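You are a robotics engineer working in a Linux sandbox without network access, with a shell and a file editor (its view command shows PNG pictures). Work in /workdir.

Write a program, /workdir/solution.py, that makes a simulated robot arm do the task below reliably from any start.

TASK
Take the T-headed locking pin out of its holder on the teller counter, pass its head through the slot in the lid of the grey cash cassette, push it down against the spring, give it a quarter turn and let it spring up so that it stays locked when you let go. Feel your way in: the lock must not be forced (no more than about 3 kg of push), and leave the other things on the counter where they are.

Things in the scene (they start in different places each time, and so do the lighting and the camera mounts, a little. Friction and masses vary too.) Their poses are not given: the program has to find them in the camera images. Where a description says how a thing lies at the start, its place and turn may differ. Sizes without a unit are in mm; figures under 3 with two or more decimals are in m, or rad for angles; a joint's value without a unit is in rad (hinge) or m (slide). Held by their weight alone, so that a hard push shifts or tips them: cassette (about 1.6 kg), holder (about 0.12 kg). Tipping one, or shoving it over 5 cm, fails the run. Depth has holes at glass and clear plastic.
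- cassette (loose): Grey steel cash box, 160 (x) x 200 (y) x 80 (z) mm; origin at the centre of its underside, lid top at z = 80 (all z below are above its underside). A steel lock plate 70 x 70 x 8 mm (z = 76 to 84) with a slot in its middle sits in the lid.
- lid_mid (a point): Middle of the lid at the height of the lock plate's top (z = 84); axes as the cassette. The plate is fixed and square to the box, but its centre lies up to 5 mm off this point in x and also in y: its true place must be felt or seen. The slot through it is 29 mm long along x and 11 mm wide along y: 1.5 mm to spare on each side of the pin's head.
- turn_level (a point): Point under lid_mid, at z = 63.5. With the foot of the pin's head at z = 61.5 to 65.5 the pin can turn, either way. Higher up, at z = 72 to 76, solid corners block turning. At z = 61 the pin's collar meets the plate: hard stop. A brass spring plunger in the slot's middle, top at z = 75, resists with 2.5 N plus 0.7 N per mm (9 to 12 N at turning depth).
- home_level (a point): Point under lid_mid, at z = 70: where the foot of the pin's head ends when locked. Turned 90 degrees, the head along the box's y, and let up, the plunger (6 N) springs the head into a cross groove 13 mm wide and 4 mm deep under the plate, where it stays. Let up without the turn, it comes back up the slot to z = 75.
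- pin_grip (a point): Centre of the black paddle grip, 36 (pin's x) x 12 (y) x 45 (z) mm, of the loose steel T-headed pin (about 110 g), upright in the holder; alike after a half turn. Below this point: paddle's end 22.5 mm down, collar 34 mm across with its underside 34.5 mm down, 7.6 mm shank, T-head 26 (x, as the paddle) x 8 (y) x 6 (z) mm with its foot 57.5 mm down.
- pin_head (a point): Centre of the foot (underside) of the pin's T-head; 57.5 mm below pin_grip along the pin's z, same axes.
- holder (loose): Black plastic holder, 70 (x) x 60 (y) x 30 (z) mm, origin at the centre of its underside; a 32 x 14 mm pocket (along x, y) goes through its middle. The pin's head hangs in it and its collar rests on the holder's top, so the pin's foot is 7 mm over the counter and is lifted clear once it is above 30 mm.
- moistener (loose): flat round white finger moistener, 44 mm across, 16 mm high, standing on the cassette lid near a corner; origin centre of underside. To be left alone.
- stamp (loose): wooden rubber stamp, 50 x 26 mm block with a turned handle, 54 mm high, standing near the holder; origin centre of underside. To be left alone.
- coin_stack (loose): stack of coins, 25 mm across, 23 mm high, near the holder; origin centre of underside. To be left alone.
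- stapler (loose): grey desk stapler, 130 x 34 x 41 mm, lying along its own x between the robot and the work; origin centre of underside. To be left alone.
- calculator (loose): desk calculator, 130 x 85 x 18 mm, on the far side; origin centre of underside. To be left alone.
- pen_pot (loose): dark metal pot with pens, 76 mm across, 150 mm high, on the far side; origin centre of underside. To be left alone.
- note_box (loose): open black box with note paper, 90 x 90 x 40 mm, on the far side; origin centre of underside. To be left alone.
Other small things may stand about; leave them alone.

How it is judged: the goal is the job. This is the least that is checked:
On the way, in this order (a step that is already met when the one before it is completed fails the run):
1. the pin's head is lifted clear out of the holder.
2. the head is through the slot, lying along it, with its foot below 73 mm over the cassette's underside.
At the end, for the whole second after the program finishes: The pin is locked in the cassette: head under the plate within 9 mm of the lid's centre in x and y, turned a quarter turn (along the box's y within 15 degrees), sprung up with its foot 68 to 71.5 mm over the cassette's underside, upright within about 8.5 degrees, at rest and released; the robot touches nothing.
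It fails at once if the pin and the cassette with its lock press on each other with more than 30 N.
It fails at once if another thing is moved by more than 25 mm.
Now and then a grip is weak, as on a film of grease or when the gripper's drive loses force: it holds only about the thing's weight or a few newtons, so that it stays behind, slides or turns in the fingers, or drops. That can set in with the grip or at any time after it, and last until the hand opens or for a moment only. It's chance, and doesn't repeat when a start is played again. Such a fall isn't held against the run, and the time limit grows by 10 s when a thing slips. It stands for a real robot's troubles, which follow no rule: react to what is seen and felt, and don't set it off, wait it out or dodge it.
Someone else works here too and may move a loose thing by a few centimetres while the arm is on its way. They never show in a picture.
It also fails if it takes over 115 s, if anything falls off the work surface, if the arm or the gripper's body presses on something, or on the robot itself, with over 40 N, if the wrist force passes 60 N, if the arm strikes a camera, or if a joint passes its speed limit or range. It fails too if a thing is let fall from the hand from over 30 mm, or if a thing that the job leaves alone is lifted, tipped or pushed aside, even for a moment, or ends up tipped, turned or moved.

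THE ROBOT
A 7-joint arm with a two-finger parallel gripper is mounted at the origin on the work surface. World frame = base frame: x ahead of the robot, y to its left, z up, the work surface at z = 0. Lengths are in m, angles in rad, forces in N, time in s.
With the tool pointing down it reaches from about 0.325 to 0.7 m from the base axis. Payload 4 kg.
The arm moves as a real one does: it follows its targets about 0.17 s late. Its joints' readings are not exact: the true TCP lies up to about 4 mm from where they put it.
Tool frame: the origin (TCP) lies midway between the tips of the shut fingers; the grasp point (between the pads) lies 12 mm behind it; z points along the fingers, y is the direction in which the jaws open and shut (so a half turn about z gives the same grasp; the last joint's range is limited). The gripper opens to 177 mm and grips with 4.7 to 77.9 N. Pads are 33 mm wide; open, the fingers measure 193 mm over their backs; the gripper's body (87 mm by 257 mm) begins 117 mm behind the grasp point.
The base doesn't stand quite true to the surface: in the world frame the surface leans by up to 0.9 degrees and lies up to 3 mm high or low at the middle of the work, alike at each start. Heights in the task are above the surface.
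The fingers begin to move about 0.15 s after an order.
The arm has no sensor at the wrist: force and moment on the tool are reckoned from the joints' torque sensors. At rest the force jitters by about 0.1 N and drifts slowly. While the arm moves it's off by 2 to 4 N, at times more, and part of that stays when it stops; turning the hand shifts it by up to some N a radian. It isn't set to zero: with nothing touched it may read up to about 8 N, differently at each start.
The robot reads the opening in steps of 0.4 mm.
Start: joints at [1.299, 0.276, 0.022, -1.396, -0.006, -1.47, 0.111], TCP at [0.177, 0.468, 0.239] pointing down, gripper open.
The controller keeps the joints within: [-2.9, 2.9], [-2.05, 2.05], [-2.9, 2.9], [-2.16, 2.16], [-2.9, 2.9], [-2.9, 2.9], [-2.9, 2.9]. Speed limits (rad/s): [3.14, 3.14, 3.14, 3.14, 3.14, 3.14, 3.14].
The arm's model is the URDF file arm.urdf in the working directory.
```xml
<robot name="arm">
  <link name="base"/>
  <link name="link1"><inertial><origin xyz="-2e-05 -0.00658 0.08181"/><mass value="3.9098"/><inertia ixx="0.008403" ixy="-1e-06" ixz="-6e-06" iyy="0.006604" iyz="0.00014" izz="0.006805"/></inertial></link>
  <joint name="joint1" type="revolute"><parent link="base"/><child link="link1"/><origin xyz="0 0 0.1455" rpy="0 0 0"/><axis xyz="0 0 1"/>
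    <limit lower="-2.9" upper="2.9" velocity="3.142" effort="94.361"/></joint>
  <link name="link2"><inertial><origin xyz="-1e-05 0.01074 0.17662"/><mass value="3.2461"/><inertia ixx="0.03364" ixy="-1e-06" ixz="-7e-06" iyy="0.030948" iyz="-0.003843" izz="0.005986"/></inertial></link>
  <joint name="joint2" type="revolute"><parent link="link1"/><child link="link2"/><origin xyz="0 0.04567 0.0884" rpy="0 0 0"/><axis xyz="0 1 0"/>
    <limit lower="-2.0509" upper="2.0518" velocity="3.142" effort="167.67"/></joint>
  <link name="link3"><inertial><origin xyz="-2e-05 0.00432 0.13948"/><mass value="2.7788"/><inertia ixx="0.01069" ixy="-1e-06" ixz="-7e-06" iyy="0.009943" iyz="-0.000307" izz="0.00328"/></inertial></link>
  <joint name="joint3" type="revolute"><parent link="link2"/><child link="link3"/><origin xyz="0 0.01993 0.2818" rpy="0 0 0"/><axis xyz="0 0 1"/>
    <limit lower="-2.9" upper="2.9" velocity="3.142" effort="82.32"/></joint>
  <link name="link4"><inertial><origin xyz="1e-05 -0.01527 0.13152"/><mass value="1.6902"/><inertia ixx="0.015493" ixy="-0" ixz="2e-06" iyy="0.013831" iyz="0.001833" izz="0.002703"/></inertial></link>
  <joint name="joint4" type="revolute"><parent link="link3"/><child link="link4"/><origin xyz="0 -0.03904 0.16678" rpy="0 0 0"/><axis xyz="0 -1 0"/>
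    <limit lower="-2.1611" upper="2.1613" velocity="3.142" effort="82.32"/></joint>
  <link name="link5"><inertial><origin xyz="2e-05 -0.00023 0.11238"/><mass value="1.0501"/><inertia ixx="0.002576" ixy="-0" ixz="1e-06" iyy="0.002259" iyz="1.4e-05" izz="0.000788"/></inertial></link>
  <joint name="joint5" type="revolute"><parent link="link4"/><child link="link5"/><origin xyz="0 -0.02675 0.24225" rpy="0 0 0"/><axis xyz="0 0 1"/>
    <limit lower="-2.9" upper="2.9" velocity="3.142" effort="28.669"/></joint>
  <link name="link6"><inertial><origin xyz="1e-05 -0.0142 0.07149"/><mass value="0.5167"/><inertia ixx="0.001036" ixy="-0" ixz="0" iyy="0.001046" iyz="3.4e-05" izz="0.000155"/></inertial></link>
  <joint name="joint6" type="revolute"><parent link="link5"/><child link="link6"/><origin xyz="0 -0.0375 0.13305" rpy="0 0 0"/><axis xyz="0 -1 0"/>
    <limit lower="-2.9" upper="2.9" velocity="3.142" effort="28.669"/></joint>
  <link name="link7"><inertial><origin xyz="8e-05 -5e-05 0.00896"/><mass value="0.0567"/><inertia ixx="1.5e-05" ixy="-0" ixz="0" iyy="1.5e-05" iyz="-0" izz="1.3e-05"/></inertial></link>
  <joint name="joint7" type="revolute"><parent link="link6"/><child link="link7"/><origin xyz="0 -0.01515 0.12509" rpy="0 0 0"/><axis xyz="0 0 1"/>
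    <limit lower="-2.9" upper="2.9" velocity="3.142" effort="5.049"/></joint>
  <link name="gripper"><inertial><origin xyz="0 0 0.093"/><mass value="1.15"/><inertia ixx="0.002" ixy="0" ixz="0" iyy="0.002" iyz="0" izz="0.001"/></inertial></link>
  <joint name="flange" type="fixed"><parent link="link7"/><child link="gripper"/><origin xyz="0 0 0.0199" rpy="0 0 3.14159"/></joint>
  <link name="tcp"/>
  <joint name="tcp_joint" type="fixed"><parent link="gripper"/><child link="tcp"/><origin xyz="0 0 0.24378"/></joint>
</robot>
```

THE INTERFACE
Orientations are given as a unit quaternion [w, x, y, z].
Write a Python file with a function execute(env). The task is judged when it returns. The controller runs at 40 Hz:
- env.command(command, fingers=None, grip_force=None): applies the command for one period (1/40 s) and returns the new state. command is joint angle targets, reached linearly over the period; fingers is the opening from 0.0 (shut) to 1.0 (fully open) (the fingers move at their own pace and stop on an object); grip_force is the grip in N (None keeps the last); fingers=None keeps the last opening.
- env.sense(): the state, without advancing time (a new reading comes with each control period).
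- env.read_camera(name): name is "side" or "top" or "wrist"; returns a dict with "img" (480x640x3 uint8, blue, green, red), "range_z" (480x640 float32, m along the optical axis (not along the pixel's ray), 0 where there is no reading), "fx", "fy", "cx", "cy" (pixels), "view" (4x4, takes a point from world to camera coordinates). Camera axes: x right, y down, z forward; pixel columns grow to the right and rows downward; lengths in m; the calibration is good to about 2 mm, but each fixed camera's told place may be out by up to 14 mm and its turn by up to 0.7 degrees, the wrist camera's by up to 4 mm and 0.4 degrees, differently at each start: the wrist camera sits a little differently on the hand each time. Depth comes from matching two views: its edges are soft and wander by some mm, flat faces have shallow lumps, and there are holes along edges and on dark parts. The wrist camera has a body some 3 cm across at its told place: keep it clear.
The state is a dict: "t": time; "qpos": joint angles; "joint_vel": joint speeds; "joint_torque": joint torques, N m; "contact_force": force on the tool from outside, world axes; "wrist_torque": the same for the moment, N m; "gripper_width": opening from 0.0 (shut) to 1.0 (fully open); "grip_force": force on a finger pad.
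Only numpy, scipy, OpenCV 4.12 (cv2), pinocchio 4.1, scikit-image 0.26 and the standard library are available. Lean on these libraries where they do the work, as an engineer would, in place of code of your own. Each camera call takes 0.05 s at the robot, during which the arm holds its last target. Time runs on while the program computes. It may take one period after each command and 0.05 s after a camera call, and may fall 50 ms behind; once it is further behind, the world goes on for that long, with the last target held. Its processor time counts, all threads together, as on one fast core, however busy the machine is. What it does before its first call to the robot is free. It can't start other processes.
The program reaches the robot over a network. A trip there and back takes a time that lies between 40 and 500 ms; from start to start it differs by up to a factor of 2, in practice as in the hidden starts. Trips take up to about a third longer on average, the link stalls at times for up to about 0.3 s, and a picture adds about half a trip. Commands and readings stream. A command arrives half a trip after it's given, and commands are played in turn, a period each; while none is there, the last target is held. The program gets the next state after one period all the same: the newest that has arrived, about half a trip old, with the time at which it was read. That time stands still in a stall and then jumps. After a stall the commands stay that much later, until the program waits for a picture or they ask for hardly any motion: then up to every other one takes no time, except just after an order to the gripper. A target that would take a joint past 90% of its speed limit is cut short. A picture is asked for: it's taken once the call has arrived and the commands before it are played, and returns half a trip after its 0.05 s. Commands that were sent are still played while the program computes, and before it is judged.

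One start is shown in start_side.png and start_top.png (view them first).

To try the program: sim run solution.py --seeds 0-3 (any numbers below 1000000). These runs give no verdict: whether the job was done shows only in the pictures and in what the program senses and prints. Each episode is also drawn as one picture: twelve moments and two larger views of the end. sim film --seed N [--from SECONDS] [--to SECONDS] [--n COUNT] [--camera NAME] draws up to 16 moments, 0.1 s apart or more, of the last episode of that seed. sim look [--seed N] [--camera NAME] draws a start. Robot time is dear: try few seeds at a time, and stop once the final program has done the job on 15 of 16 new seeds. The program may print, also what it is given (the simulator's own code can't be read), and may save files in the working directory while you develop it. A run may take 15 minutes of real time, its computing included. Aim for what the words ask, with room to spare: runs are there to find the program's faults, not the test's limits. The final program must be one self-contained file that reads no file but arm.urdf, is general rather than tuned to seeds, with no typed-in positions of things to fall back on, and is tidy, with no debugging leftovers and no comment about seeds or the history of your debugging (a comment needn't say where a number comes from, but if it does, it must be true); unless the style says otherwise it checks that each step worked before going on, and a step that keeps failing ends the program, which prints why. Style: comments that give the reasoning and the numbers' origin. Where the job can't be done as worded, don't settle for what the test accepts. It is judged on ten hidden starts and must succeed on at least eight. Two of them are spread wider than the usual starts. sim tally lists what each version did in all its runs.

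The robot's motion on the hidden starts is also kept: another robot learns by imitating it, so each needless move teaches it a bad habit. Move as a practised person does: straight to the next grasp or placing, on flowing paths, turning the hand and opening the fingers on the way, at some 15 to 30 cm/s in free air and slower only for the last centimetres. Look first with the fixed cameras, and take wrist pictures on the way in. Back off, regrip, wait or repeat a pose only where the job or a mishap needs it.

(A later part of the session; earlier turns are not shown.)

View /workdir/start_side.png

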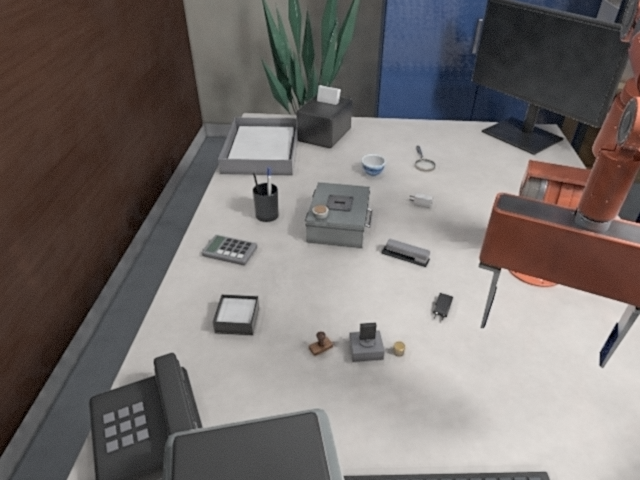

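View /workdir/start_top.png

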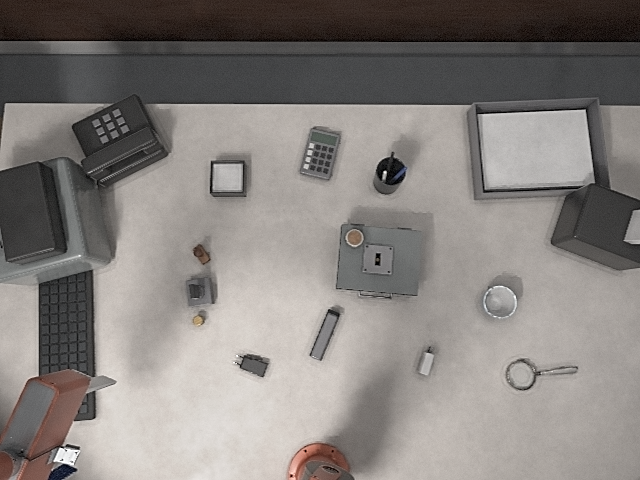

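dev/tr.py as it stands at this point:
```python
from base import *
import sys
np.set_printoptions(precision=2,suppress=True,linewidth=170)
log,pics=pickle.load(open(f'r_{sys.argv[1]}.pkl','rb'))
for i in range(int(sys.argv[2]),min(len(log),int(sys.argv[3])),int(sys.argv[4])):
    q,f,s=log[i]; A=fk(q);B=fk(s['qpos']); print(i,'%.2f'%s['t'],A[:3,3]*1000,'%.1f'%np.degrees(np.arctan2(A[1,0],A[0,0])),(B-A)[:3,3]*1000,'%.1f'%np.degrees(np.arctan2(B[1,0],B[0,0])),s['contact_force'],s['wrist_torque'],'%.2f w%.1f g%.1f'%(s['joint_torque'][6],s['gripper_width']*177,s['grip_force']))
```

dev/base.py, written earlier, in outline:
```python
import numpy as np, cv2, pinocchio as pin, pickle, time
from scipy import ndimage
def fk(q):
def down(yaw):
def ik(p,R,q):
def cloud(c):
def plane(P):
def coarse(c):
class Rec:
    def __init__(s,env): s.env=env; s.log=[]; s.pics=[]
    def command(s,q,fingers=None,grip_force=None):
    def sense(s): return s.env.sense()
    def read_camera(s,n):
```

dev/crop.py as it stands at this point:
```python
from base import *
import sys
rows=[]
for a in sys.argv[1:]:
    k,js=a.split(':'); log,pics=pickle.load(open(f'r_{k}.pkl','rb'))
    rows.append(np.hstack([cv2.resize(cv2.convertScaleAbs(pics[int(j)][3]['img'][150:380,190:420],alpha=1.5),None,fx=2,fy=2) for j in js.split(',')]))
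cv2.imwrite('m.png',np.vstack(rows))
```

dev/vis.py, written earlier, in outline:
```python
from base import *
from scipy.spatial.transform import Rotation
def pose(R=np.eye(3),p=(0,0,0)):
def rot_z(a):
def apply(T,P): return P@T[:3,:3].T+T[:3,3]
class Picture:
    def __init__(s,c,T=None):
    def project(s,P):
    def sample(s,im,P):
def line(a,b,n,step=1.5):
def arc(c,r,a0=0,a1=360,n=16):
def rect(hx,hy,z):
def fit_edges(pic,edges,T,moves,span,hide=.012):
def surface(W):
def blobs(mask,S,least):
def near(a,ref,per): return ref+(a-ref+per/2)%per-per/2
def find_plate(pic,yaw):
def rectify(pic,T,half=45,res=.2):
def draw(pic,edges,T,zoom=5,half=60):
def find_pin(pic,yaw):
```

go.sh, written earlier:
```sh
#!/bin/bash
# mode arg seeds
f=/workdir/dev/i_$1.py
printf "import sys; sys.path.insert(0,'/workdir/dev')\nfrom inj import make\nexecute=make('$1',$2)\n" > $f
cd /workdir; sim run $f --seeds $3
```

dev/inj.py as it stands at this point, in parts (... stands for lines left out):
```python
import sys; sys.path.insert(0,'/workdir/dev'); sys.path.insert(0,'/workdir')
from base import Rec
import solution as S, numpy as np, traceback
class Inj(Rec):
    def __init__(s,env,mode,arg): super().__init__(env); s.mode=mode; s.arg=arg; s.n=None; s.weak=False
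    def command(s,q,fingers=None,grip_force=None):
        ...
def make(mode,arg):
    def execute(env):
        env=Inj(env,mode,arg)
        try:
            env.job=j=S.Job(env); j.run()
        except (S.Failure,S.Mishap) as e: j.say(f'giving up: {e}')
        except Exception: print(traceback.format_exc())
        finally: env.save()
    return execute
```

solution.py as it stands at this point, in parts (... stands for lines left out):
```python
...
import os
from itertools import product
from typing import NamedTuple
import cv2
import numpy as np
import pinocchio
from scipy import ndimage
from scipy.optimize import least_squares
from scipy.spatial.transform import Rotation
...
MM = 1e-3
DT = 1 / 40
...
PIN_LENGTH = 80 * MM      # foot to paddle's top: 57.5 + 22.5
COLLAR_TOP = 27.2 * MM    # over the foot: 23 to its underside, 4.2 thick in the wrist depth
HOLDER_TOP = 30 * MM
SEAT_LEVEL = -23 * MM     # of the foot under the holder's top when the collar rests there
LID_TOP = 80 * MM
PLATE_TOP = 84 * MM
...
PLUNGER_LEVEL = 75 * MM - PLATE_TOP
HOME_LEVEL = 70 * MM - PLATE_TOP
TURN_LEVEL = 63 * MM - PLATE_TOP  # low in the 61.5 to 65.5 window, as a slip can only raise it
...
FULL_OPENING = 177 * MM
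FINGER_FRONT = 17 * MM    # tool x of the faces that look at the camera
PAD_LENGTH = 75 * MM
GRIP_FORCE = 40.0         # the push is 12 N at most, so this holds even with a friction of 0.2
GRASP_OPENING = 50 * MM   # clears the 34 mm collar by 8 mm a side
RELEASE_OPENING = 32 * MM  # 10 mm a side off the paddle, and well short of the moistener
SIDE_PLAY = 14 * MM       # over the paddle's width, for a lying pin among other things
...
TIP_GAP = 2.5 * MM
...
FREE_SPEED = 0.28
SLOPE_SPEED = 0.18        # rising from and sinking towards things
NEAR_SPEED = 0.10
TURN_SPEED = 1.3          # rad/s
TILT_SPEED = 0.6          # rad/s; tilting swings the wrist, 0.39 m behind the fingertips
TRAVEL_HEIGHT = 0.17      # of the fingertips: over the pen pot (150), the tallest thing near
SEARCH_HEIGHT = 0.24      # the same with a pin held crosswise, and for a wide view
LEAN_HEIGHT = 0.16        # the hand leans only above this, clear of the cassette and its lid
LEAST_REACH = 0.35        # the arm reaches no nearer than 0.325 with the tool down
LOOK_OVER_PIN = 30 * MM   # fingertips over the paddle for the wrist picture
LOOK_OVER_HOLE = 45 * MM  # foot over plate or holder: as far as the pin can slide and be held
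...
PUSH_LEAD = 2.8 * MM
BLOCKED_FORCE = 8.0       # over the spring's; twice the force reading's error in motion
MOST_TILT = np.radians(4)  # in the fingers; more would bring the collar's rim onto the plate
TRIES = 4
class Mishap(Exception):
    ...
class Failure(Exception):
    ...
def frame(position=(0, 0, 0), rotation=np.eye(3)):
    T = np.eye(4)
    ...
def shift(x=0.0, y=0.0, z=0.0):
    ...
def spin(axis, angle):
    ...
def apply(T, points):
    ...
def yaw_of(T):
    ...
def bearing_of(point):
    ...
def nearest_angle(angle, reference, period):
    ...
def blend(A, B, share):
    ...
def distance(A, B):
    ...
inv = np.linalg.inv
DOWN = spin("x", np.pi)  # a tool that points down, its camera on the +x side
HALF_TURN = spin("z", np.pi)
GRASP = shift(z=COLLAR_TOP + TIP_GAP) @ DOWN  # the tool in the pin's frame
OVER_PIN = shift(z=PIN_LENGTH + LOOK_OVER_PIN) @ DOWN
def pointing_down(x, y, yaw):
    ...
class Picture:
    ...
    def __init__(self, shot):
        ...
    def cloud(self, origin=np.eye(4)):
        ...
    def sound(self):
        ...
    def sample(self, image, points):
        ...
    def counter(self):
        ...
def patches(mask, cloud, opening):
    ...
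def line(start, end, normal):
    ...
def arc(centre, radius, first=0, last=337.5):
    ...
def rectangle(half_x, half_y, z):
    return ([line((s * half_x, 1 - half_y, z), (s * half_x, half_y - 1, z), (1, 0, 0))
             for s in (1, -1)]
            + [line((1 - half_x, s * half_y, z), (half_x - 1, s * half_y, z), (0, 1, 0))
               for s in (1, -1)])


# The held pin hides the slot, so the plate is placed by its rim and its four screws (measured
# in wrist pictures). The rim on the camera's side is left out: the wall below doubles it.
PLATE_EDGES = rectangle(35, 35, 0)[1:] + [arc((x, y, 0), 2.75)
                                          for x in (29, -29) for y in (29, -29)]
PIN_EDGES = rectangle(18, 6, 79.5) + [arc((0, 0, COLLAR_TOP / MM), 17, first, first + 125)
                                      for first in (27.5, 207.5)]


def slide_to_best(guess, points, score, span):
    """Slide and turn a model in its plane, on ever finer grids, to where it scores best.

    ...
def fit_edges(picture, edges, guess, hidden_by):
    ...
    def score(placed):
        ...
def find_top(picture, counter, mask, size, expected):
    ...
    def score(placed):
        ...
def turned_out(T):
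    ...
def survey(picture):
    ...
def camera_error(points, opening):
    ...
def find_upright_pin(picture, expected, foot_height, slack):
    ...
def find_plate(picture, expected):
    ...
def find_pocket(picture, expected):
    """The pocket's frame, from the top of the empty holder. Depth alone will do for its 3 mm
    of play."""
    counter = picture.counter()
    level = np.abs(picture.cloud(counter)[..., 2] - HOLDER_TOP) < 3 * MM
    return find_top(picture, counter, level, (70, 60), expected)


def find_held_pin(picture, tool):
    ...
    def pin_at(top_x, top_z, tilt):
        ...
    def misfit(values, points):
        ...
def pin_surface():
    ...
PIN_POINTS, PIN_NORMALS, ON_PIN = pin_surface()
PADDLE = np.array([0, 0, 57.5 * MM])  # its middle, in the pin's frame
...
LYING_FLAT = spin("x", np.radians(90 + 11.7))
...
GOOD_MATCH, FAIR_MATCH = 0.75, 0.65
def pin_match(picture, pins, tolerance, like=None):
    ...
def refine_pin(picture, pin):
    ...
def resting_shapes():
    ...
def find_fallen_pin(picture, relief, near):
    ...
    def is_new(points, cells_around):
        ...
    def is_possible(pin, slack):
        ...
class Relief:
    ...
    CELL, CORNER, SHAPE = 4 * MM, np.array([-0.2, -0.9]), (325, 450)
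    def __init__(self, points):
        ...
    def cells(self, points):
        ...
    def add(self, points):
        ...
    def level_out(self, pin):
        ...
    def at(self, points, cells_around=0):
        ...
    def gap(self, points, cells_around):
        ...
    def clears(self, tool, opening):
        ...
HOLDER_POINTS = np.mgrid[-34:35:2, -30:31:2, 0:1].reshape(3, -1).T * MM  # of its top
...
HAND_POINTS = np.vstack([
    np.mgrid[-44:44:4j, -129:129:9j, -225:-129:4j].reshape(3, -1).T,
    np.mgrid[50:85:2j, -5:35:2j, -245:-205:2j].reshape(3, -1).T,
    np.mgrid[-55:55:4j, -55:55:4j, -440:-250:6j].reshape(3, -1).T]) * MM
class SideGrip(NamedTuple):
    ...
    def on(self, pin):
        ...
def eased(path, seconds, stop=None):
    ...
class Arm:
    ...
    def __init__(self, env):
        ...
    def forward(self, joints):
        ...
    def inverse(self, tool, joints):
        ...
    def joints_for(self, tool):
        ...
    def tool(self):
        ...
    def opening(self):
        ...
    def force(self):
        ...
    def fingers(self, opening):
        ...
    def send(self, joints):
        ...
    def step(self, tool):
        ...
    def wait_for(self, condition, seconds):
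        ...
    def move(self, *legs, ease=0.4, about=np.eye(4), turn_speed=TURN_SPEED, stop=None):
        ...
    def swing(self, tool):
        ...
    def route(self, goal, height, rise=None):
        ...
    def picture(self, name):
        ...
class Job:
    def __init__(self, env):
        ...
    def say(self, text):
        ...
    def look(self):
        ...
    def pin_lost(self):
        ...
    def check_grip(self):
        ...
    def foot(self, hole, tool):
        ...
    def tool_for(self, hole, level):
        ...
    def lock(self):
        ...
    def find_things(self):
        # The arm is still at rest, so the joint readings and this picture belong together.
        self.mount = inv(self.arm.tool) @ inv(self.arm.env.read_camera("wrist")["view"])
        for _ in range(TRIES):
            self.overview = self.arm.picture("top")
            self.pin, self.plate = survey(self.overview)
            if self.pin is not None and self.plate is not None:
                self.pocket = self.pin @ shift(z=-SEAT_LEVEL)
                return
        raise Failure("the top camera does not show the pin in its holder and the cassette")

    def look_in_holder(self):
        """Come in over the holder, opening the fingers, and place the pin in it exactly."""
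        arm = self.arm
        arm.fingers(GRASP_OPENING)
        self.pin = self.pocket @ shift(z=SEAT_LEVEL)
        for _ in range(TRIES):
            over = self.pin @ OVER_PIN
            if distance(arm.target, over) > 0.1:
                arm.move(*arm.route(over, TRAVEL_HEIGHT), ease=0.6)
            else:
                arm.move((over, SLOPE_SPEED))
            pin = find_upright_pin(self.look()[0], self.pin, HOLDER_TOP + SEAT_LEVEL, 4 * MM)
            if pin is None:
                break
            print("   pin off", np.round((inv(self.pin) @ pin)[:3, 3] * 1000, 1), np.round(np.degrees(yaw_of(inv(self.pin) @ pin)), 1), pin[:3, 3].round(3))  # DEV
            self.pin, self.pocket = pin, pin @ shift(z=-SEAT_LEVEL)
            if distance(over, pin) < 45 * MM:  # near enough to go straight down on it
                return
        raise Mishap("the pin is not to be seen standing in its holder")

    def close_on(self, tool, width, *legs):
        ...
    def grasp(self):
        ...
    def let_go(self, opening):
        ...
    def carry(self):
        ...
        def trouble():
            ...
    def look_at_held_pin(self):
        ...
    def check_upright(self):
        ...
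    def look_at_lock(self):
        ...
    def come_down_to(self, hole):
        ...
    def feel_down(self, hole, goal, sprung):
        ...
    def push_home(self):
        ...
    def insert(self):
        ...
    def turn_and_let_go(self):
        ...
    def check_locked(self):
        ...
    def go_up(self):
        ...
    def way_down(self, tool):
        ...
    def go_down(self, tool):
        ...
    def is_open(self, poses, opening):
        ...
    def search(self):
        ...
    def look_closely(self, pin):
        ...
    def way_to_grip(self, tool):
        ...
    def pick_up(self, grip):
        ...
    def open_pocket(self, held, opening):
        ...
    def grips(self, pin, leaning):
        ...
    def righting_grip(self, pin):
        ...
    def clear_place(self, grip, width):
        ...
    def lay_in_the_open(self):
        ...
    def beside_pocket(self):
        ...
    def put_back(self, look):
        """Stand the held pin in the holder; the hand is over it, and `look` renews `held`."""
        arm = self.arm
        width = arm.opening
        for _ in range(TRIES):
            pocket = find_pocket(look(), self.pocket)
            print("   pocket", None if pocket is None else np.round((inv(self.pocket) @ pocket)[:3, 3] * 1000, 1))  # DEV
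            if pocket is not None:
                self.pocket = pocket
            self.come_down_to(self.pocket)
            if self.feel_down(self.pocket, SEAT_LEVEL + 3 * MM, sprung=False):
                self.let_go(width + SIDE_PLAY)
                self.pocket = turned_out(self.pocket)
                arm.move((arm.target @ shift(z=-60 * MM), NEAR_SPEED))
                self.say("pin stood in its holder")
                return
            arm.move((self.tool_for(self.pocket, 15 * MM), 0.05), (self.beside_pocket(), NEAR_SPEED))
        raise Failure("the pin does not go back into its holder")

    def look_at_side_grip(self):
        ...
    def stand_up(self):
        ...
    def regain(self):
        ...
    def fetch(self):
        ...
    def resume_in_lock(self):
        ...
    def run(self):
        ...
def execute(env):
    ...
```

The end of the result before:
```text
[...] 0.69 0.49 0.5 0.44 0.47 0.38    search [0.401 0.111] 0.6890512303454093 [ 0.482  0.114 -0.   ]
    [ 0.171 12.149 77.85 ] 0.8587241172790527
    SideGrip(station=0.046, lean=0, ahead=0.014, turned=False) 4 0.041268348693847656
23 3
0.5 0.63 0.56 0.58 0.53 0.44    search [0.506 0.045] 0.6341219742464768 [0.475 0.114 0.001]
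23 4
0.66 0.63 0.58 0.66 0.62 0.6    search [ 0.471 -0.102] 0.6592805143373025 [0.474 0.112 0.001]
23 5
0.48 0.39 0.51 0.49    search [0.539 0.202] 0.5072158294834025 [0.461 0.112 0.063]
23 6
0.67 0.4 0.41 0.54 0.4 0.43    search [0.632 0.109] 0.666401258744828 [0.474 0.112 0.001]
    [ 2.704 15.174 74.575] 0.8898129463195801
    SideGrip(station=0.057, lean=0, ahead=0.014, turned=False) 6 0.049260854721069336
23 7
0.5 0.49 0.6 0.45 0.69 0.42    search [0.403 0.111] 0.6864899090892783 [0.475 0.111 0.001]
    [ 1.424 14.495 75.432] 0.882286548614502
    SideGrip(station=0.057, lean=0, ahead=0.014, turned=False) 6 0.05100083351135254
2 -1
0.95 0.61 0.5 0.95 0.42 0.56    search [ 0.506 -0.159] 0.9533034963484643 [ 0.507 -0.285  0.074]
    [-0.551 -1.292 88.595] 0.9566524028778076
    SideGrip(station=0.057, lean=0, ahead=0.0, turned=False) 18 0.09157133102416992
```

```bash
cd /workdir; python3 - <<'E'
s=open('dev/inj.py').read()
s=s.replace("            env.job=j=S.Job(env); j.run()","""            env.job=j=S.Job(env)
            if mode=='short':
                orig=j.turn_and_let_go
                def once():
                    j.turn_and_let_go=orig; na=S.nearest_angle; S.nearest_angle=lambda *a: na(*a)*arg
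                    try: orig()
                    finally: S.nearest_angle=na
                j.turn_and_let_go=once
            j.run()""")
open('dev/inj.py','w').write(s)
E
(dev/go.sh drop 0.6 11; dev/go.sh drop 0.1 21;  dev/go.sh drop 0.85 22; dev/go.sh weak 0 23; dev/go.sh short 0.0 24; dev/go.sh short 0.6 25) | grep -v "drawn\|1 run\|printed\|cam \["
```

```text
seed 11: ran (50.44 s, 3.93 s of it while the program computed)
  peaks (forces smoothed over 0.04 s; joint_speed as a share of its limit): {'wrist_N': 17.96, 'joint_speed': 0.42}
       pin off [16.4 14.6  3.4] 3.6 [ 0.398 -0.24   0.01 ]
      7.3 s  pin gripped
       INJECT drop 9.2
     10.2 s  the pin slipped out of the fingers
       search [0.475 0.109] 0.6320208860393245 [0.482 0.116 0.002]
       search [ 0.444 -0.028] 0.6804158379179973 [0.481 0.117 0.002]
       search [0.51  0.265] 0.5311757948095375 [0.475 0.108 0.066]
       search [0.608 0.167] 0.612885535334555 [0.483 0.115 0.003]
       search [0.368 0.167] 0.6994684329878832 [0.479 0.117 0.003]
     22.1 s  the pin has fallen over
       close 0.6998947009831591 [0.4798 0.1176 0.0032] [ 0.7 11.3 78.7]
       side 0.7146015349224701 [ 0.8  0.7 -0.1] [-0.3 -0.4 -2.3]
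       pocket [-1.5  3.6 -0.7]
       side 0.7220262435821868 [ 1.  -0.1  0. ] [-0.2 -0.6 -1.1]
       pocket [ 0.5 -0.4  0.1]
       side 0.7137441859253411 [ 0.1 -0.1  0.2] [-0.3 -0.1 -0.8]
       pocket [ 0.7  0.1 -0.1]
       side 0.7061558338756752 [ 1.  -1.  -0.1] [-0.7 -0.6 -1.5]
       pocket [-0.9  0.2  0.1]
     48.9 s  giving up: the pin does not go back into its holder
    saved 29
seed 21: ran (50.61 s, 1.89 s of it while the program computed)
  peaks (forces smoothed over 0.04 s; joint_speed as a share of its limit): {'wrist_N': 8.49, 'joint_speed': 0.42}
       pin off [ -3.3 -12.4   1.8] 2.7 [ 0.579 -0.27   0.009]
      6.8 s  pin gripped
       INJECT drop 7.8
      9.1 s  the pin slipped out of the fingers
       search [ 0.599 -0.17 ] 0.8611740026782136 [ 0.615 -0.154  0.022]
     11.8 s  the pin has fallen over
       close 0.8459057731521633 [ 0.6107 -0.153   0.0214] [  2.4  78.2 -11.5]
       side 0.7067451433750878 [ 0.1 -0.1 -0.5] [-0.8  0.4  1.1]
       pocket [1.4 2.6 0.1]
     30.1 s  pin stood in its holder
       pin off [-0.6  0.7 -0.1] 1.3 [ 0.577 -0.27   0.009]
     37.4 s  pin gripped
       held [ -0.91 -47.71   0.45] 765
       plate off [-1.8  4.1 -0.6] -3.2 [0.6696 0.2623 0.0852]
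       held [ -0.46 -47.8    0.31] 862
       foot True [  0.03   0.2  -20.01] 8.835510894503114
     45.1 s  head through the slot, foot at 64.0 mm
       up [  0.39  -0.23 -19.59] 7.582736301784437
       plate2 [0.75 0.87 0.01]
     49.0 s  pin let go: foot at 69.8 mm, turned 89 degrees, paddle 0.2 mm off the slot's middle
     49.0 s  locked
    saved 30
seed 22: ran (82.37 s, 4.38 s of it while the program computed)
  peaks (forces smoothed over 0.04 s; joint_speed as a share of its limit): {'wrist_N': 9.0, 'joint_speed': 0.42}
       pin off [11.6  5.2  3.1] -3.2 [0.527 0.105 0.01 ]
      6.5 s  pin gripped
       INJECT drop 8.0
      9.1 s  the pin slipped out of the fingers
       search [ 0.521 -0.058] 0.8217997966589208 [ 0.553 -0.329  0.023]
     11.2 s  the pin has fallen over
       close 0.9317310269387956 [ 0.5487 -0.3334  0.0246] [  0.5  78.6 -11.4]
       close 0.9649989114867086 [ 0.3995 -0.3296  0.0267] [ -0.4  78.3 -11.7]
       close 0.7488816479049538 [ 0.3988 -0.3343  0.0254] [ -0.2  79.5 -10.5]
     37.2 s  the pin slipped out of the fingers
       search [ 0.369 -0.307] 0.8525673320774854 [ 0.402 -0.331  0.025]
     39.9 s  the pin has fallen over
       close 0.7801560935210381 [ 0.3994 -0.3346  0.0259] [  2.3  79.  -10.8]
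       side 0.643408421570244 [ 1.9 -5.3 -0.4] [-3.7 -1.4  0.4]
       pocket [ 1.3  3.7 -0.1]
     62.0 s  pin stood in its holder
       pin off [ 0.1  1.4 -0. ] 0.3 [0.527 0.103 0.01 ]
     69.3 s  pin gripped
       held [ -0.51 -50.23  -0.84] 815
       plate off [ 1.6  0.2 -1. ] 0.4 [ 0.5121 -0.1198  0.0873]
       held [ -0.56 -50.28  -0.54] 788
       foot True [  0.29  -0.04 -20.98] 10.966981155185449
     76.4 s  head through the slot, foot at 63.0 mm
       up [  0.49   1.3  -21.66] 10.97046742062774
       plate2 [-0.71 -0.43  0.06]
     80.7 s  pin let go: foot at 69.5 mm, turned 90 degrees, paddle 2.5 mm off the slot's middle
     80.7 s  locked
    saved 31
seed 23: ran (29.36 s, 0.35 s of it while the program computed)
  peaks (forces smoothed over 0.04 s; joint_speed as a share of its limit): {'wrist_N': 8.63, 'joint_speed': 0.41}
       pin off [-1.2 19.6  2.4] -0.5 [ 0.521 -0.258  0.009]
      7.0 s  pin gripped
       INJECT weak 7.1
      7.7 s  the grip has gone weak
       held [  0.26 -50.28   0.18] 897
       pocket [-1.9 -0.2  0. ]
     13.5 s  pin stood in its holder
       pin off [-0.2 -0.2 -0. ] 0.1 [ 0.519 -0.257  0.009]
     16.5 s  pin gripped
       held [-2.800e-01 -5.026e+01 -2.000e-02] 879
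       plate off [-7.  -4.8  0.7] 0.1 [0.509  0.1918 0.0871]
       held [ -0.21 -50.26   0.23] 830
       foot True [  0.46  -0.04 -20.78] 8.574756599120912
     23.8 s  head through the slot, foot at 63.2 mm
       up [  0.31  -0.62 -20.97] 9.59344209037286
       plate2 [0.79 0.   0.02]
     27.8 s  pin let go: foot at 69.4 mm, turned 90 degrees, paddle 0.1 mm off the slot's middle
     27.8 s  locked
    saved 32
seed 24: ran (31.55 s, 1.57 s of it while the program computed)
  peaks (forces smoothed over 0.04 s; joint_speed as a share of its limit): {'wrist_N': 9.05, 'joint_speed': 0.41}
       pin off [20.6 -1.2  3.1] 4.9 [0.481 0.15  0.01 ]
      5.8 s  pin gripped
       held [  0.82 -50.45   0.  ] 721
       plate off [-6.7  2.9  0.6] 0.9 [ 0.445  -0.1361  0.0877]
       held [  0.61 -50.5   -0.16] 830
       foot True [ -0.52  -0.13 -21.06] 12.012449784658862
     12.5 s  head through the slot, foot at 62.9 mm
       up [ -0.58  -0.12 -21.08] 11.460805761422467
       plate2 [0.09 0.31 0.03]
     15.4 s  pin let go: foot at 74.3 mm, turned 1 degrees, paddle 1.5 mm off the slot's middle
     15.4 s  the pin is not locked
       search [ 0.454 -0.078] 0.8908245208173484 [ 0.446 -0.135  0.078]
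       close 0.9330010366211641 [ 0.4467 -0.1353  0.0783] [ 0.8  0.4 89.1]
     22.7 s  pin gripped
       held [ -0.13 -50.63  -1.73] 835
       foot True [ -2.28  -0.13 -20.32] 12.092255288662574
     25.5 s  head through the slot, foot at 63.7 mm
       up [ -0.45   1.26 -21.08] 11.415194097861082
       plate2 [-0.57 -1.71  0.3 ]
     30.0 s  pin let go: foot at 69.5 mm, turned 89 degrees, paddle 2.9 mm off the slot's middle
     30.0 s  locked
    saved 33
seed 25: ran (30.0 s, 1.34 s of it while the program computed)
  peaks (forces smoothed over 0.04 s; joint_speed as a share of its limit): {'wrist_N': 11.3, 'joint_speed': 0.41}
       pin off [18.4  7.7  3.2] 4.8 [ 0.428 -0.216  0.01 ]
      6.6 s  pin gripped
       held [ -0.34 -50.28  -0.09] 841
       plate off [ 0.1 -2.4  0.5] -2.1 [0.4153 0.263  0.0877]
       held [ -0.32 -50.37  -0.36] 796
       foot True [ -0.21  -0.37 -20.81] 9.11558634247974
     13.8 s  head through the slot, foot at 63.2 mm
       up [ -0.25  -0.57 -20.3 ] 8.616966978765426
       plate2 [-3.56 -2.01  0.05]
     17.2 s  pin let go: foot at 65.8 mm, turned 54 degrees, paddle 0.8 mm off the slot's middle
     17.2 s  the pin is not locked
       search [0.418 0.203] 0.8853000397216322 [0.411 0.263 0.07 ]
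       close 0.913073010083656 [0.4076 0.2628 0.0701] [-2.1  3.6 85.8]
     23.9 s  pin gripped
       held [ -0.62 -50.25   1.35] 817
       foot True [ -0.71   1.52 -21.89] 13.310840053747519
     25.2 s  head through the slot, foot at 62.1 mm
       up [  0.56   2.18 -19.78] 10.811200727294857
       plate2 [-0.54 -0.69 -0.56]
     28.5 s  pin let go: foot at 69.5 mm, turned 89 degrees, paddle 3.7 mm off the slot's middle
     28.5 s  locked
    saved 34
```

```bash
cd /workdir/dev; python3 - <<'E'
import sys; sys.path.insert(0,'/workdir')
from solution import *
import pickle
np.set_printoptions(precision=1,suppress=True,linewidth=170)
for k in (6,7,8,10,16,20,21,22,24,25,26,27,28,30,31,32,33,34):
    log,pics=pickle.load(open(f'r_{k}.pkl','rb')); pin,plate=survey(Picture(pics[1][3])); p=Picture(pics[-1][3]); T=find_plate(p,plate); P=find_upright_pin(p,T@spin('z',1.57),.07,.009); Q,m=refine_pin(p,P)
    print(k,(inv(T)@P)[:3,3]*1000,(inv(T)@Q)[:3,3]*1000,np.degrees((inv(T)@Q)[:2,2]))
for k in (29,31):
    log,pics=pickle.load(open(f'r_{k}.pkl','rb')); print([p[1] for p in pics])
print([(i,round(l[2]['grip_force']),round(l[2]['gripper_width']*177,1),round(fk(l[2]['qpos'])[2,3]*1000)) for i,l in list(enumerate(log))[pics[6][1]+20:pics[7][1]:4]])
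E
python3 tr.py 29 1100 1200 5 | cut -c1-150
```

```text
6 [ -0.1   1.  -14.3] [ -2.1   1.6 -14. ] [ 1.3 -0.2]
7 [ -0.3   0.8 -14.4] [ -1.3   2.2 -14.3] [ 0.9 -0.3]
8 [ -1.9   0.7 -14.4] [ -2.1   0.8 -14.2] [1.1 1. ]
10 [  1.2  -0.4 -14.1] [  2.3   0.5 -14.1] [-0.7 -1.8]
16 [ -0.4   0.2 -14.7] [  0.3   0.4 -14.4] [-0.3 -1.1]
20 [  2.8  -1.7 -14.5] [  3.5  -0.5 -14.3] [-0.6 -1.3]
21 [ -1.    1.5 -14.5] [ -2.    3.8 -14.2] [ 0.6 -0.4]
22 [ -1.   -1.3 -14.5] [ -0.4  -2.6 -14.2] [-0.6  0.2]
24 [  1.    0.8 -14.3] [  1.2   1.9 -14.3] [-0.7  0.4]
25 [  0.9   1.  -14.6] [  0.8   1.9 -14.3] [0.5 0.4]
26 [  1.9   1.7 -14.7] [  0.5   1.5 -14.3] [1.3 0.6]
27 [ -0.5  -0.4 -14.4] [ -0.3   0.5 -14.1] [-0.9 -0.8]
28 [  2.2  -0.1 -14.3] [  2.    0.8 -14. ] [ 0.4 -0.3]
30 [ -0.   -0.2 -14.2] [ -1.2   0.8 -14.2] [0.9 0.4]
31 [  2.4  -0.6 -14.5] [  2.4   0.3 -14.4] [-0.4 -0.7]
32 [ -0.1  -0.1 -14.6] [ -1.4  -0.6 -14.4] [1.3 1.4]
33 [  2.4   1.6 -14.5] [  2.9  -0.2 -14.3] [-0.7  0.6]
34 [ -3.1   2.  -14.5] [ -4.4   1.7 -14.2] [ 0.5 -0. ]
[0, 0, 141, 426, 464, 524, 562, 616, 749, 1065, 1181, 1298, 1412]
[0, 0, 106, 278, 343, 450, 844, 1040, 1316, 1494, 1862, 2255, 2416, 2573, 2723]
1100 36.34 [ 402.99 -225.86   83.44] 65.1 [-2.35 -7.34 21.66] 65.6 [-4.11  2.42 -3.35] [ 0.15 -0.13  0.22] 0.40 w35.6 g40.0
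1105 36.40 [ 402.98 -225.86   82.59] 65.1 [-1.2  -4.21 18.32] 65.5 [-3.62  2.98 -3.44] [ 0.27 -0.15  0.22] 0.36 w35.6 g40.0
1110 36.56 [ 402.98 -225.87   79.78] 65.1 [-0.   -0.23 11.79] 65.2 [-3.51  2.32 -3.42] [ 0.16 -0.14  0.2 ] 0.34 w35.6 g40.0
1115 36.71 [ 402.97 -225.88   76.92] 65.1 [-0.02  0.46  8.6 ] 65.1 [-3.18  2.22 -3.04] [ 0.17 -0.12  0.17] 0.33 w35.6 g40.0
1120 36.83 [ 402.97 -225.88   76.12] 65.1 [0.09 0.27 7.56] 65.1 [-2.81  1.7  -3.3 ] [ 0.14 -0.11  0.15] 0.33 w35.6 g40.0
1125 36.95 [ 402.97 -225.88   76.06] 65.1 [0.18 0.16 5.61] 65.1 [-3.47  1.67 -4.01] [ 0.1  -0.11  0.19] 0.33 w35.6 g40.0
1130 37.07 [ 402.97 -225.88   76.05] 65.1 [ 0.08 -0.02  3.31] 65.1 [-3.07  2.95  1.08] [0.02 0.09 0.15] 0.38 w35.6 g40.0
1135 37.21 [ 402.97 -225.88   76.14] 65.1 [-0.1  -0.55  2.75] 65.2 [-3.35  5.12  9.72] [0.13 0.4  0.1 ] 0.31 w35.6 g40.0
1140 37.33 [ 402.97 -225.88   77.89] 65.1 [-0.09 -0.66  0.85] 65.5 [-3.68  5.54 11.71] [0.18 0.56 0.06] 0.33 w35.6 g40.0
1145 37.48 [ 402.98 -225.86   82.75] 65.1 [-0.1  -0.7  -4.05] 65.5 [-3.69  5.65 12.04] [0.19 0.59 0.05] 0.31 w35.6 g40.0
1150 37.60 [ 402.96 -225.94   88.84] 65.1 [ -0.08  -0.62 -10.15] 65.5 [-3.74  5.72 12.09] [0.19 0.59 0.05] 0.33 w35.6 g40.0
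1155 37.72 [ 402.15 -227.71   95.95] 65.1 [  0.74   1.15 -17.25] 65.5 [-3.77  5.66 12.09] [0.19 0.59 0.04] 0.17 w35.6 g40.0
1160 37.86 [ 399.87 -232.64  104.91] 65.1 [  3.03   6.08 -26.01] 65.5 [-3.52  3.63 -0.83] [ 0.14 -0.02  0.16] 0.01 w35.6 g40.0
1165 37.98 [ 397.04 -238.77  114.58] 65.1 [  3.4   12.49 -33.18] 65.4 [-3.53  1.55 -5.23] [ 0.07 -0.09  0.18] -0.01 w35.6 g40.0
1170 38.10 [ 394.4  -244.48  123.57] 65.1 [  6.92  17.47 -34.66] 65.3 [-4.27  3.29 -5.3 ] [ 0.03 -0.11  0.26] 0.11 w35.6 g40.0
1175 38.22 [ 392.98 -247.57  128.41] 65.1 [  8.62  19.5  -31.37] 65.4 [-3.92  4.32 -5.05] [ 0.13 -0.13  0.25] 0.09 w35.6 g40.0
1180 38.34 [ 392.78 -248.01  129.1 ] 65.1 [  6.68  14.55 -22.41] 65.3 [-3.55  3.99 -5.08] [ 0.05 -0.12  0.21] 0.04 w35.6 g40.0
1185 39.08 [ 393.22 -247.09  127.67] 65.1 [-0.68 -1.17  1.34] 65.0 [-3.27  2.51 -4.05] [ 0.09 -0.11  0.19] 0.02 w35.6 g40.0
1190 39.16 [ 395.57 -242.29  120.17] 65.0 [-3.01 -5.97  8.87] 65.0 [-3.29  2.63 -4.05] [ 0.1  -0.11  0.2 ] 0.02 w35.6 g40.0
1195 39.33 [ 398.66 -235.97  110.28] 64.9 [ -6.08 -12.3   18.8 ] 65.0 [-3.32  2.65 -4.  ] [ 0.1  -0.11  0.19] 0.02 w35.6 g40.0
Traceback (most recent call last):
  File "<stdin>", line 10, in <module>
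NameError: name 'fk' is not defined. Did you mean: 'k'?
```

```bash
cd /workdir/dev; python3 - <<'E'
from base import *
np.set_printoptions(precision=1,suppress=True,linewidth=200)
for k in (24,25,26,27,28,30,31,32):
    log,pics=pickle.load(open(f'r_{k}.pkl','rb')); i0=pics[-2][1]; A=fk(log[i0-1][0]); i1=[i for i,l in enumerate(log) if l[1]][-1]
    f=lambda q:(np.linalg.inv(A)@fk(q))[:2,3]*1000
    print(k,'r=%.2f'%np.hypot(*A[:2,3]),'rel bearing %.0f'%np.degrees(np.arctan2(A[1,3],A[0,3])-np.arctan2(A[1,0],A[0,0])),'cmd',f(log[i1][0]),'meas',*[f(log[i][2]['qpos']) for i in (i0,i0+35,i0+55,i1-5,i1+8,i1+13,i1+18,i1+23)])
log,pics=pickle.load(open(f'r_31.pkl','rb'))
print([(i,round(l[2]['grip_force']),round(l[2]['gripper_width']*177),round(fk(l[2]['qpos'])[2,3]*1000)) for i,l in list(enumerate(log))[1350:1450:3]])
E
python3 crop.py 29:8,9,10,11
```

```text
24 r=0.62 rel bearing 8 cmd [ 0.6 -0.4] meas [ 0.  -0.1] [ 0.8 -0.5] [ 0.7 -0.9] [ 0.6 -1.2] [ 0.7 -1.2] [ 0.7 -1.2] [-0.1 -1. ] [-1.4 -0.6]
25 r=0.67 rel bearing 4 cmd [-0.3  0.3] meas [-0.1 -0.1] [ 0.4 -0.2] [ 0.2 -0.2] [ 0.1 -0.2] [ 0.1 -0.2] [ 0.1 -0.2] [-1.2 -0. ] [-2.2  0.2]
26 r=0.46 rel bearing 10 cmd [-0.9 -1.1] meas [-0.1  0. ] [ 0.6 -0.6] [ 0.4 -1.9] [-0.4 -3. ] [-0.4 -3. ] [-0.4 -3. ] [-3.4 -2. ] [-3.2 -2.1]
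27 r=0.60 rel bearing -38 cmd [ 0.3 -0. ] meas [0.1 0. ] [0.3 0.5] [0.3 0.5] [0.2 0.5] [0.3 0.6] [0.3 0.6] [-0.7  0.2] [-1.6 -0.5]
28 r=0.61 rel bearing 31 cmd [-0.9 -0.3] meas [-0. -0.] [ 0.5 -0.4] [ 0.6 -0.5] [ 0.5 -0.4] [ 0.5 -0.4] [ 0.5 -0.4] [ 0.5 -0.4] [-1.3  0.9]
30 r=0.72 rel bearing 44 cmd [-0.3 -0. ] meas [-0.2 -0.2] [ 0.  -0.5] [ 0.  -0.5] [-0.1 -0.4] [-0.1 -0.4] [-0.1 -0.4] [-0.9  0.5] [-0.7  0.3]
31 r=0.53 rel bearing -23 cmd [-1.7  1.3] meas [-0.1  0.1] [0.7 0.7] [0.5 1.5] [-0.4  1.8] [-0.4  1.8] [-0.5  1.8] [-0.5  1.8] [-3.5  0.8]
32 r=0.54 rel bearing 42 cmd [-0.3  0.1] meas [0.  0.1] [ 0.4 -0.2] [ 0.4 -0.3] [ 0.3 -0.2] [ 0.3 -0.2] [ 0.3 -0.2] [-0.8  0.9] [-1.2  1.2]
[(1350, 0, 50, 241), (1353, 0, 50, 241), (1356, 0, 50, 241), (1359, 0, 50, 241), (1362, 0, 50, 241), (1365, 0, 50, 241), (1368, 0, 50, 241), (1371, 0, 50, 241), (1374, 0, 50, 241), (1377, 0, 50, 241), (1380, 0, 50, 241), (1383, 0, 50, 241), (1386, 0, 50, 241), (1389, 0, 50, 241), (1392, 0, 50, 241), (1395, 0, 50, 241), (1398, 0, 50, 240), (1401, 0, 50, 240), (1404, 0, 50, 240), (1407, 0, 50, 240), (1410, 0, 50, 240), (1413, 0, 50, 239), (1416, 0, 50, 237), (1419, 0, 50, 235), (1422, 0, 50, 232), (1425, 0, 50, 229), (1428, 0, 50, 225), (1431, 0, 50, 222), (1434, 0, 50, 219), (1437, 0, 50, 213), (1440, 0, 50, 209), (1443, 0, 50, 206), (1446, 0, 50, 205), (1449, 0, 50, 199)]
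```

```bash
cd /workdir/dev; python3 - <<'E'
from base import *
np.set_printoptions(precision=1,suppress=True,linewidth=200)
log,pics=pickle.load(open(f'r_31.pkl','rb'))
print([(round(l[2]['grip_force']),round(l[2]['gripper_width']*177),round(fk(l[2]['qpos'])[2,3]*1000),round(l[2]['contact_force'][2])) for i,l in list(enumerate(log))[1080:1200:3]])
E
cat > a.py <<'E'
import sys; sys.path.insert(0,'/workdir')
from solution import *
import solution,pickle,time
np.set_printoptions(precision=1,suppress=True,linewidth=150)
log,pics=pickle.load(open(f'r_29.pkl','rb'))
class E:
    def sense(s): return log[0][2]
A=Arm(E());X=inv(A.tool)@inv(pics[0][3]['view']); p=Picture(pics[2][3]); e=camera_error(p.cloud(p.pose@inv(X)),pics[2][2]['gripper_width']*.177)
R=[];pin,_=survey(Picture(pics[1][3]))
for j in (9,10,11):
    c=pics[j][3];p=Picture(c); tool=p.pose@inv(X); p.pose=tool@shift(*-e)@X
    H=shift(-.012,0,-.04)@spin('y',np.radians(12))@shift(z=.08)@DOWN@spin('z',np.pi/2)
    T,m=refine_pin(p,tool@H); h=inv(tool)@T; print(round(m,2),h[:3,3]*1000,np.degrees(np.arcsin(h[:2,2])))
    K=find_pocket(p,pin); print(K[:3,3]*1000,np.degrees(yaw_of(K)))
    for i in range(pics[j][1]+55,pics[j][1]+85,6): F=inv(K)@A.forward(log[i][2]['qpos'])@h; print('  ',F[:3,3]*1000,np.degrees(yaw_of(F)).round(1),log[i][2]['contact_force'])
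    im=cv2.resize(cv2.getRectSubPix(cv2.convertScaleAbs(c['img'],alpha=1.6),(201,201),(295.,250.)),None,fx=3,fy=3)
    for M,P in((T,np.vstack([PIN_POINTS[ON_PIN],np.vstack([x[0] for x in rectangle(13,4,0)])])),(K,np.vstack([x[0] for x in rectangle(16,7,0)]))):
      L=apply(inv(p.pose)@M,P); uv=L[:,:2]/L[:,2:]*p.focal+p.centre
      for q in (uv-[295,250]+100.5)*3: cv2.circle(im,tuple(q.astype(int).tolist()),1,(255,0,255),-1)
    R.append(im)
cv2.imwrite('m.png',np.hstack(R))
E
python3 a.py
```

View /workdir/dev/m.png

```text
[(0, 50, 31, -9), (0, 50, 28, -9), (0, 50, 25, -8), (0, 50, 24, -8), (0, 50, 23, -8), (0, 50, 23, -8), (0, 50, 22, -8), (0, 50, 22, -7), (0, 49, 22, -7), (0, 38, 22, -8), (40, 36, 22, -7), (40, 36, 22, -7), (13, 36, 22, -7), (3, 36, 22, -7), (3, 36, 22, -7), (3, 36, 22, -7), (3, 36, 22, -8), (3, 36, 23, -9), (3, 36, 26, -10), (3, 36, 31, -10), (0, 14, 41, -10), (0, 3, 52, -11), (0, 0, 64, -9), (0, 0, 77, -9), (0, 0, 87, -8), (0, 0, 106, -9), (0, 0, 118, -10), (0, 0, 128, -9), (0, 0, 143, -9), (0, 0, 152, -9), (0, 0, 157, -9), (0, 0, 167, -10), (0, 0, 171, -10), (0, 0, 175, -10), (0, 0, 178, -10), (0, 0, 182, -11), (0, 0, 185, -10), (0, 0, 187, -10), (0, 0, 190, -10), (0, 0, 192, -10)]
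0.7 [-1.8  1.3 47.9] [-11.3  -0.8]
[ 398.1 -236.1   32.6] -24.766141780741606
   [1.2 0.5 4.4] 178.2 [-2.8  1.7 -3.3]
   [1.4 0.4 1.3] 178.2 [-3.   1.8 -4.1]
   [ 1.3 -0.1 -0.1] 178.2 [-2.7  4.   5.2]
   [ 1.5 -0.5 -0.5] 178.5 [-3.5  5.4 11.3]
   [ 1.5 -0.5 -0.6] 178.6 [-3.8  5.7 12.1]
0.73 [-2.2  0.9 47.9] [-10.8  -0.7]
[ 398.4 -236.7   32.8] -25.194046433250282
   [1.  0.7 4.9] 179.0 [-3.3  3.2 -3.7]
   [1.1 0.7 2.4] 179.0 [-3.7  3.6 -3.7]
   [ 1.1  0.3 -0. ] 179.0 [-2.8  4.4  4.2]
   [ 1.1 -0.  -0.3] 179.0 [-3.6  5.7 10.8]
   [ 1.2 -0.2 -0.4] 179.0 [-4.   6.1 13.1]
0.71 [-2.2  0.3 47.7] [-10.6  -0.4]
[ 398.2 -236.6   32.7] -25.14162519688151
   [1.4 0.7 4.2] 179.7 [-3.1  1.5 -2.6]
   [1.5 0.7 2.3] 179.7 [-3.3  1.5 -3. ]
   [1.4 0.2 0.1] 179.8 [-2.5  2.7  7.1]
   [ 1.5 -0.1 -0.1] 179.8 [-4.4  4.1 13.7]
   [ 1.5 -0.1 -0.2] 179.8 [-4.6  4.4 14.5]
```

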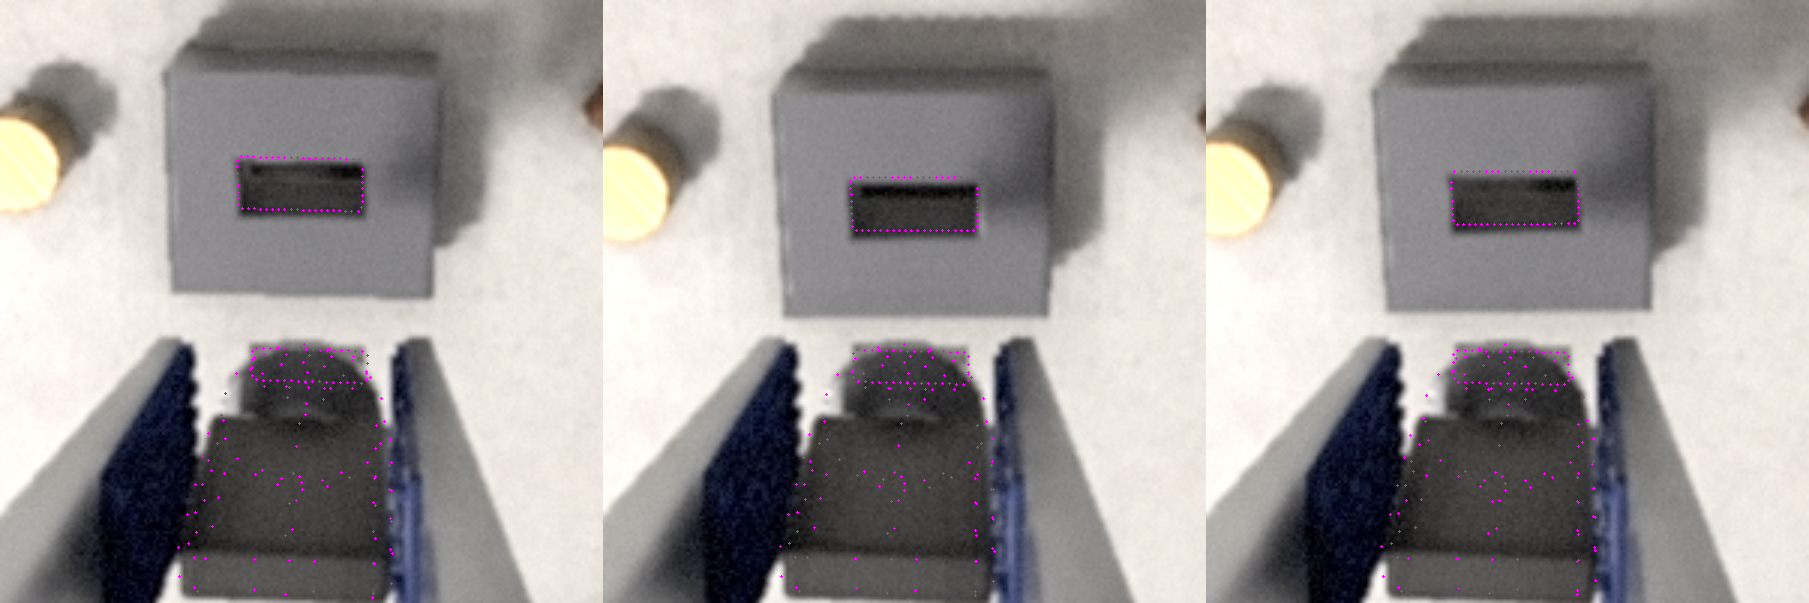

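```bash
cd /workdir; python3 - <<'E'
s=open('solution.py').read()
s=s.replace('''    """The pocket's frame, from the top of the empty holder. Depth alone will do for its 3 mm
    of play."""''','''    """The pocket's frame: the hole in the top of the empty holder."""''')
s=s.replace('''    return find_top(picture, counter, level, (70, 60), expected)
''','''    top = find_top(picture, counter, level, (70, 60), expected)
    return None if top is None else fit_edges(picture, POCKET_EDGES, top, hidden_by=12 * MM)
''')
s=s.replace("PIN_EDGES =","POCKET_EDGES = rectangle(16, 7, 0)\nPIN_EDGES =",1)
s=s.replace('''TRIES = 4
''','''TRIES = 4
# Where a head that was held up is tried next, in steps of the hole's play: across it, then along.
NUDGES = np.array([(0, 0), (0, 1), (0, -1), (1, 0), (-1, 0)])
''')
s=s.replace('''        for _ in range(TRIES):
            self.look_at_lock()
            self.come_down_to(self.plate)''','''        # The first miss is likelier from a slip or a moved cassette than from a wrong aim.
        for nudge in np.vstack([NUDGES[:1], NUDGES]) * 2 * MM:
            self.look_at_lock()
            self.plate = self.plate @ shift(*nudge)
            self.come_down_to(self.plate)''')
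s=s.replace('''        for _ in range(TRIES):
            pocket = find_pocket(look(), self.pocket)''','''        for nudge in NUDGES * 3 * MM:
            pocket = find_pocket(look(), self.pocket)''')
s=s.replace('''            self.come_down_to(self.pocket)
            if self.feel_down(self.pocket, SEAT''','''            aim = self.pocket @ shift(*nudge)
            self.come_down_to(aim)
            if self.feel_down(aim, SEAT''')
s=s.replace("arm.move((self.tool_for(self.pocket, 15 * MM), 0.05)","arm.move((self.tool_for(aim, 15 * MM), 0.05)")
open('solution.py','w').write(s)
E
cd dev; cat > a.py <<'E'
import sys; sys.path.insert(0,'/workdir')
from solution import *
import solution,pickle,time
from vis import draw
class Pw:
    def __init__(s,p,c): s.img=c['img'];s.p=p
    def project(s,P): L=apply(inv(s.p.pose),P); return L[:,:2]/L[:,2:]*s.p.focal+s.p.centre,0
R=[]
for k,js in ((29,(9,10)),(23,(9,)),(19,(3,6)),(16,(7,)),(30,(5,)),(31,(9,)),(32,(3,)),(18,(9,))):
    log,pics=pickle.load(open(f'r_{k}.pkl','rb')); pin,plate=survey(Picture(pics[1][3]))
    for j in js:
        c=pics[j][3];p=Picture(c); T=find_pocket(p,pin); R.append(draw(Pw(p,c),rectangle(16,7,0),T,zoom=4,half=45))
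cv2.imwrite('m.png',np.vstack([np.hstack(R[i:i+5]) for i in(0,5)]))
E
python3 a.py
```

View /workdir/dev/m.png

```text
Traceback (most recent call last):
  File "/workdir/dev/a.py", line 12, in <module>
    c=pics[j][3];p=Picture(c); T=find_pocket(p,pin); R.append(draw(Pw(p,c),rectangle(16,7,0),T,zoom=4,half=45))
                                                              ~~~~^^^^^^^^^^^^^^^^^^^^^^^^^^^^^^^^^^^^^^^^^^^^
  File "/workdir/dev/vis.py", line 69, in draw
    uv=pic.project(apply(T,np.vstack([e[0] for e in edges])))[0]; c=uv.mean(0).astype(int)
                   ~~~~~^^^^^^^^^^^^^^^^^^^^^^^^^^^^^^^^^^^^
  File "/workdir/dev/vis.py", line 8, in apply
    def apply(T,P): return P@T[:3,:3].T+T[:3,3]
                             ~^^^^^^^
TypeError: 'NoneType' object is not subscriptable
```

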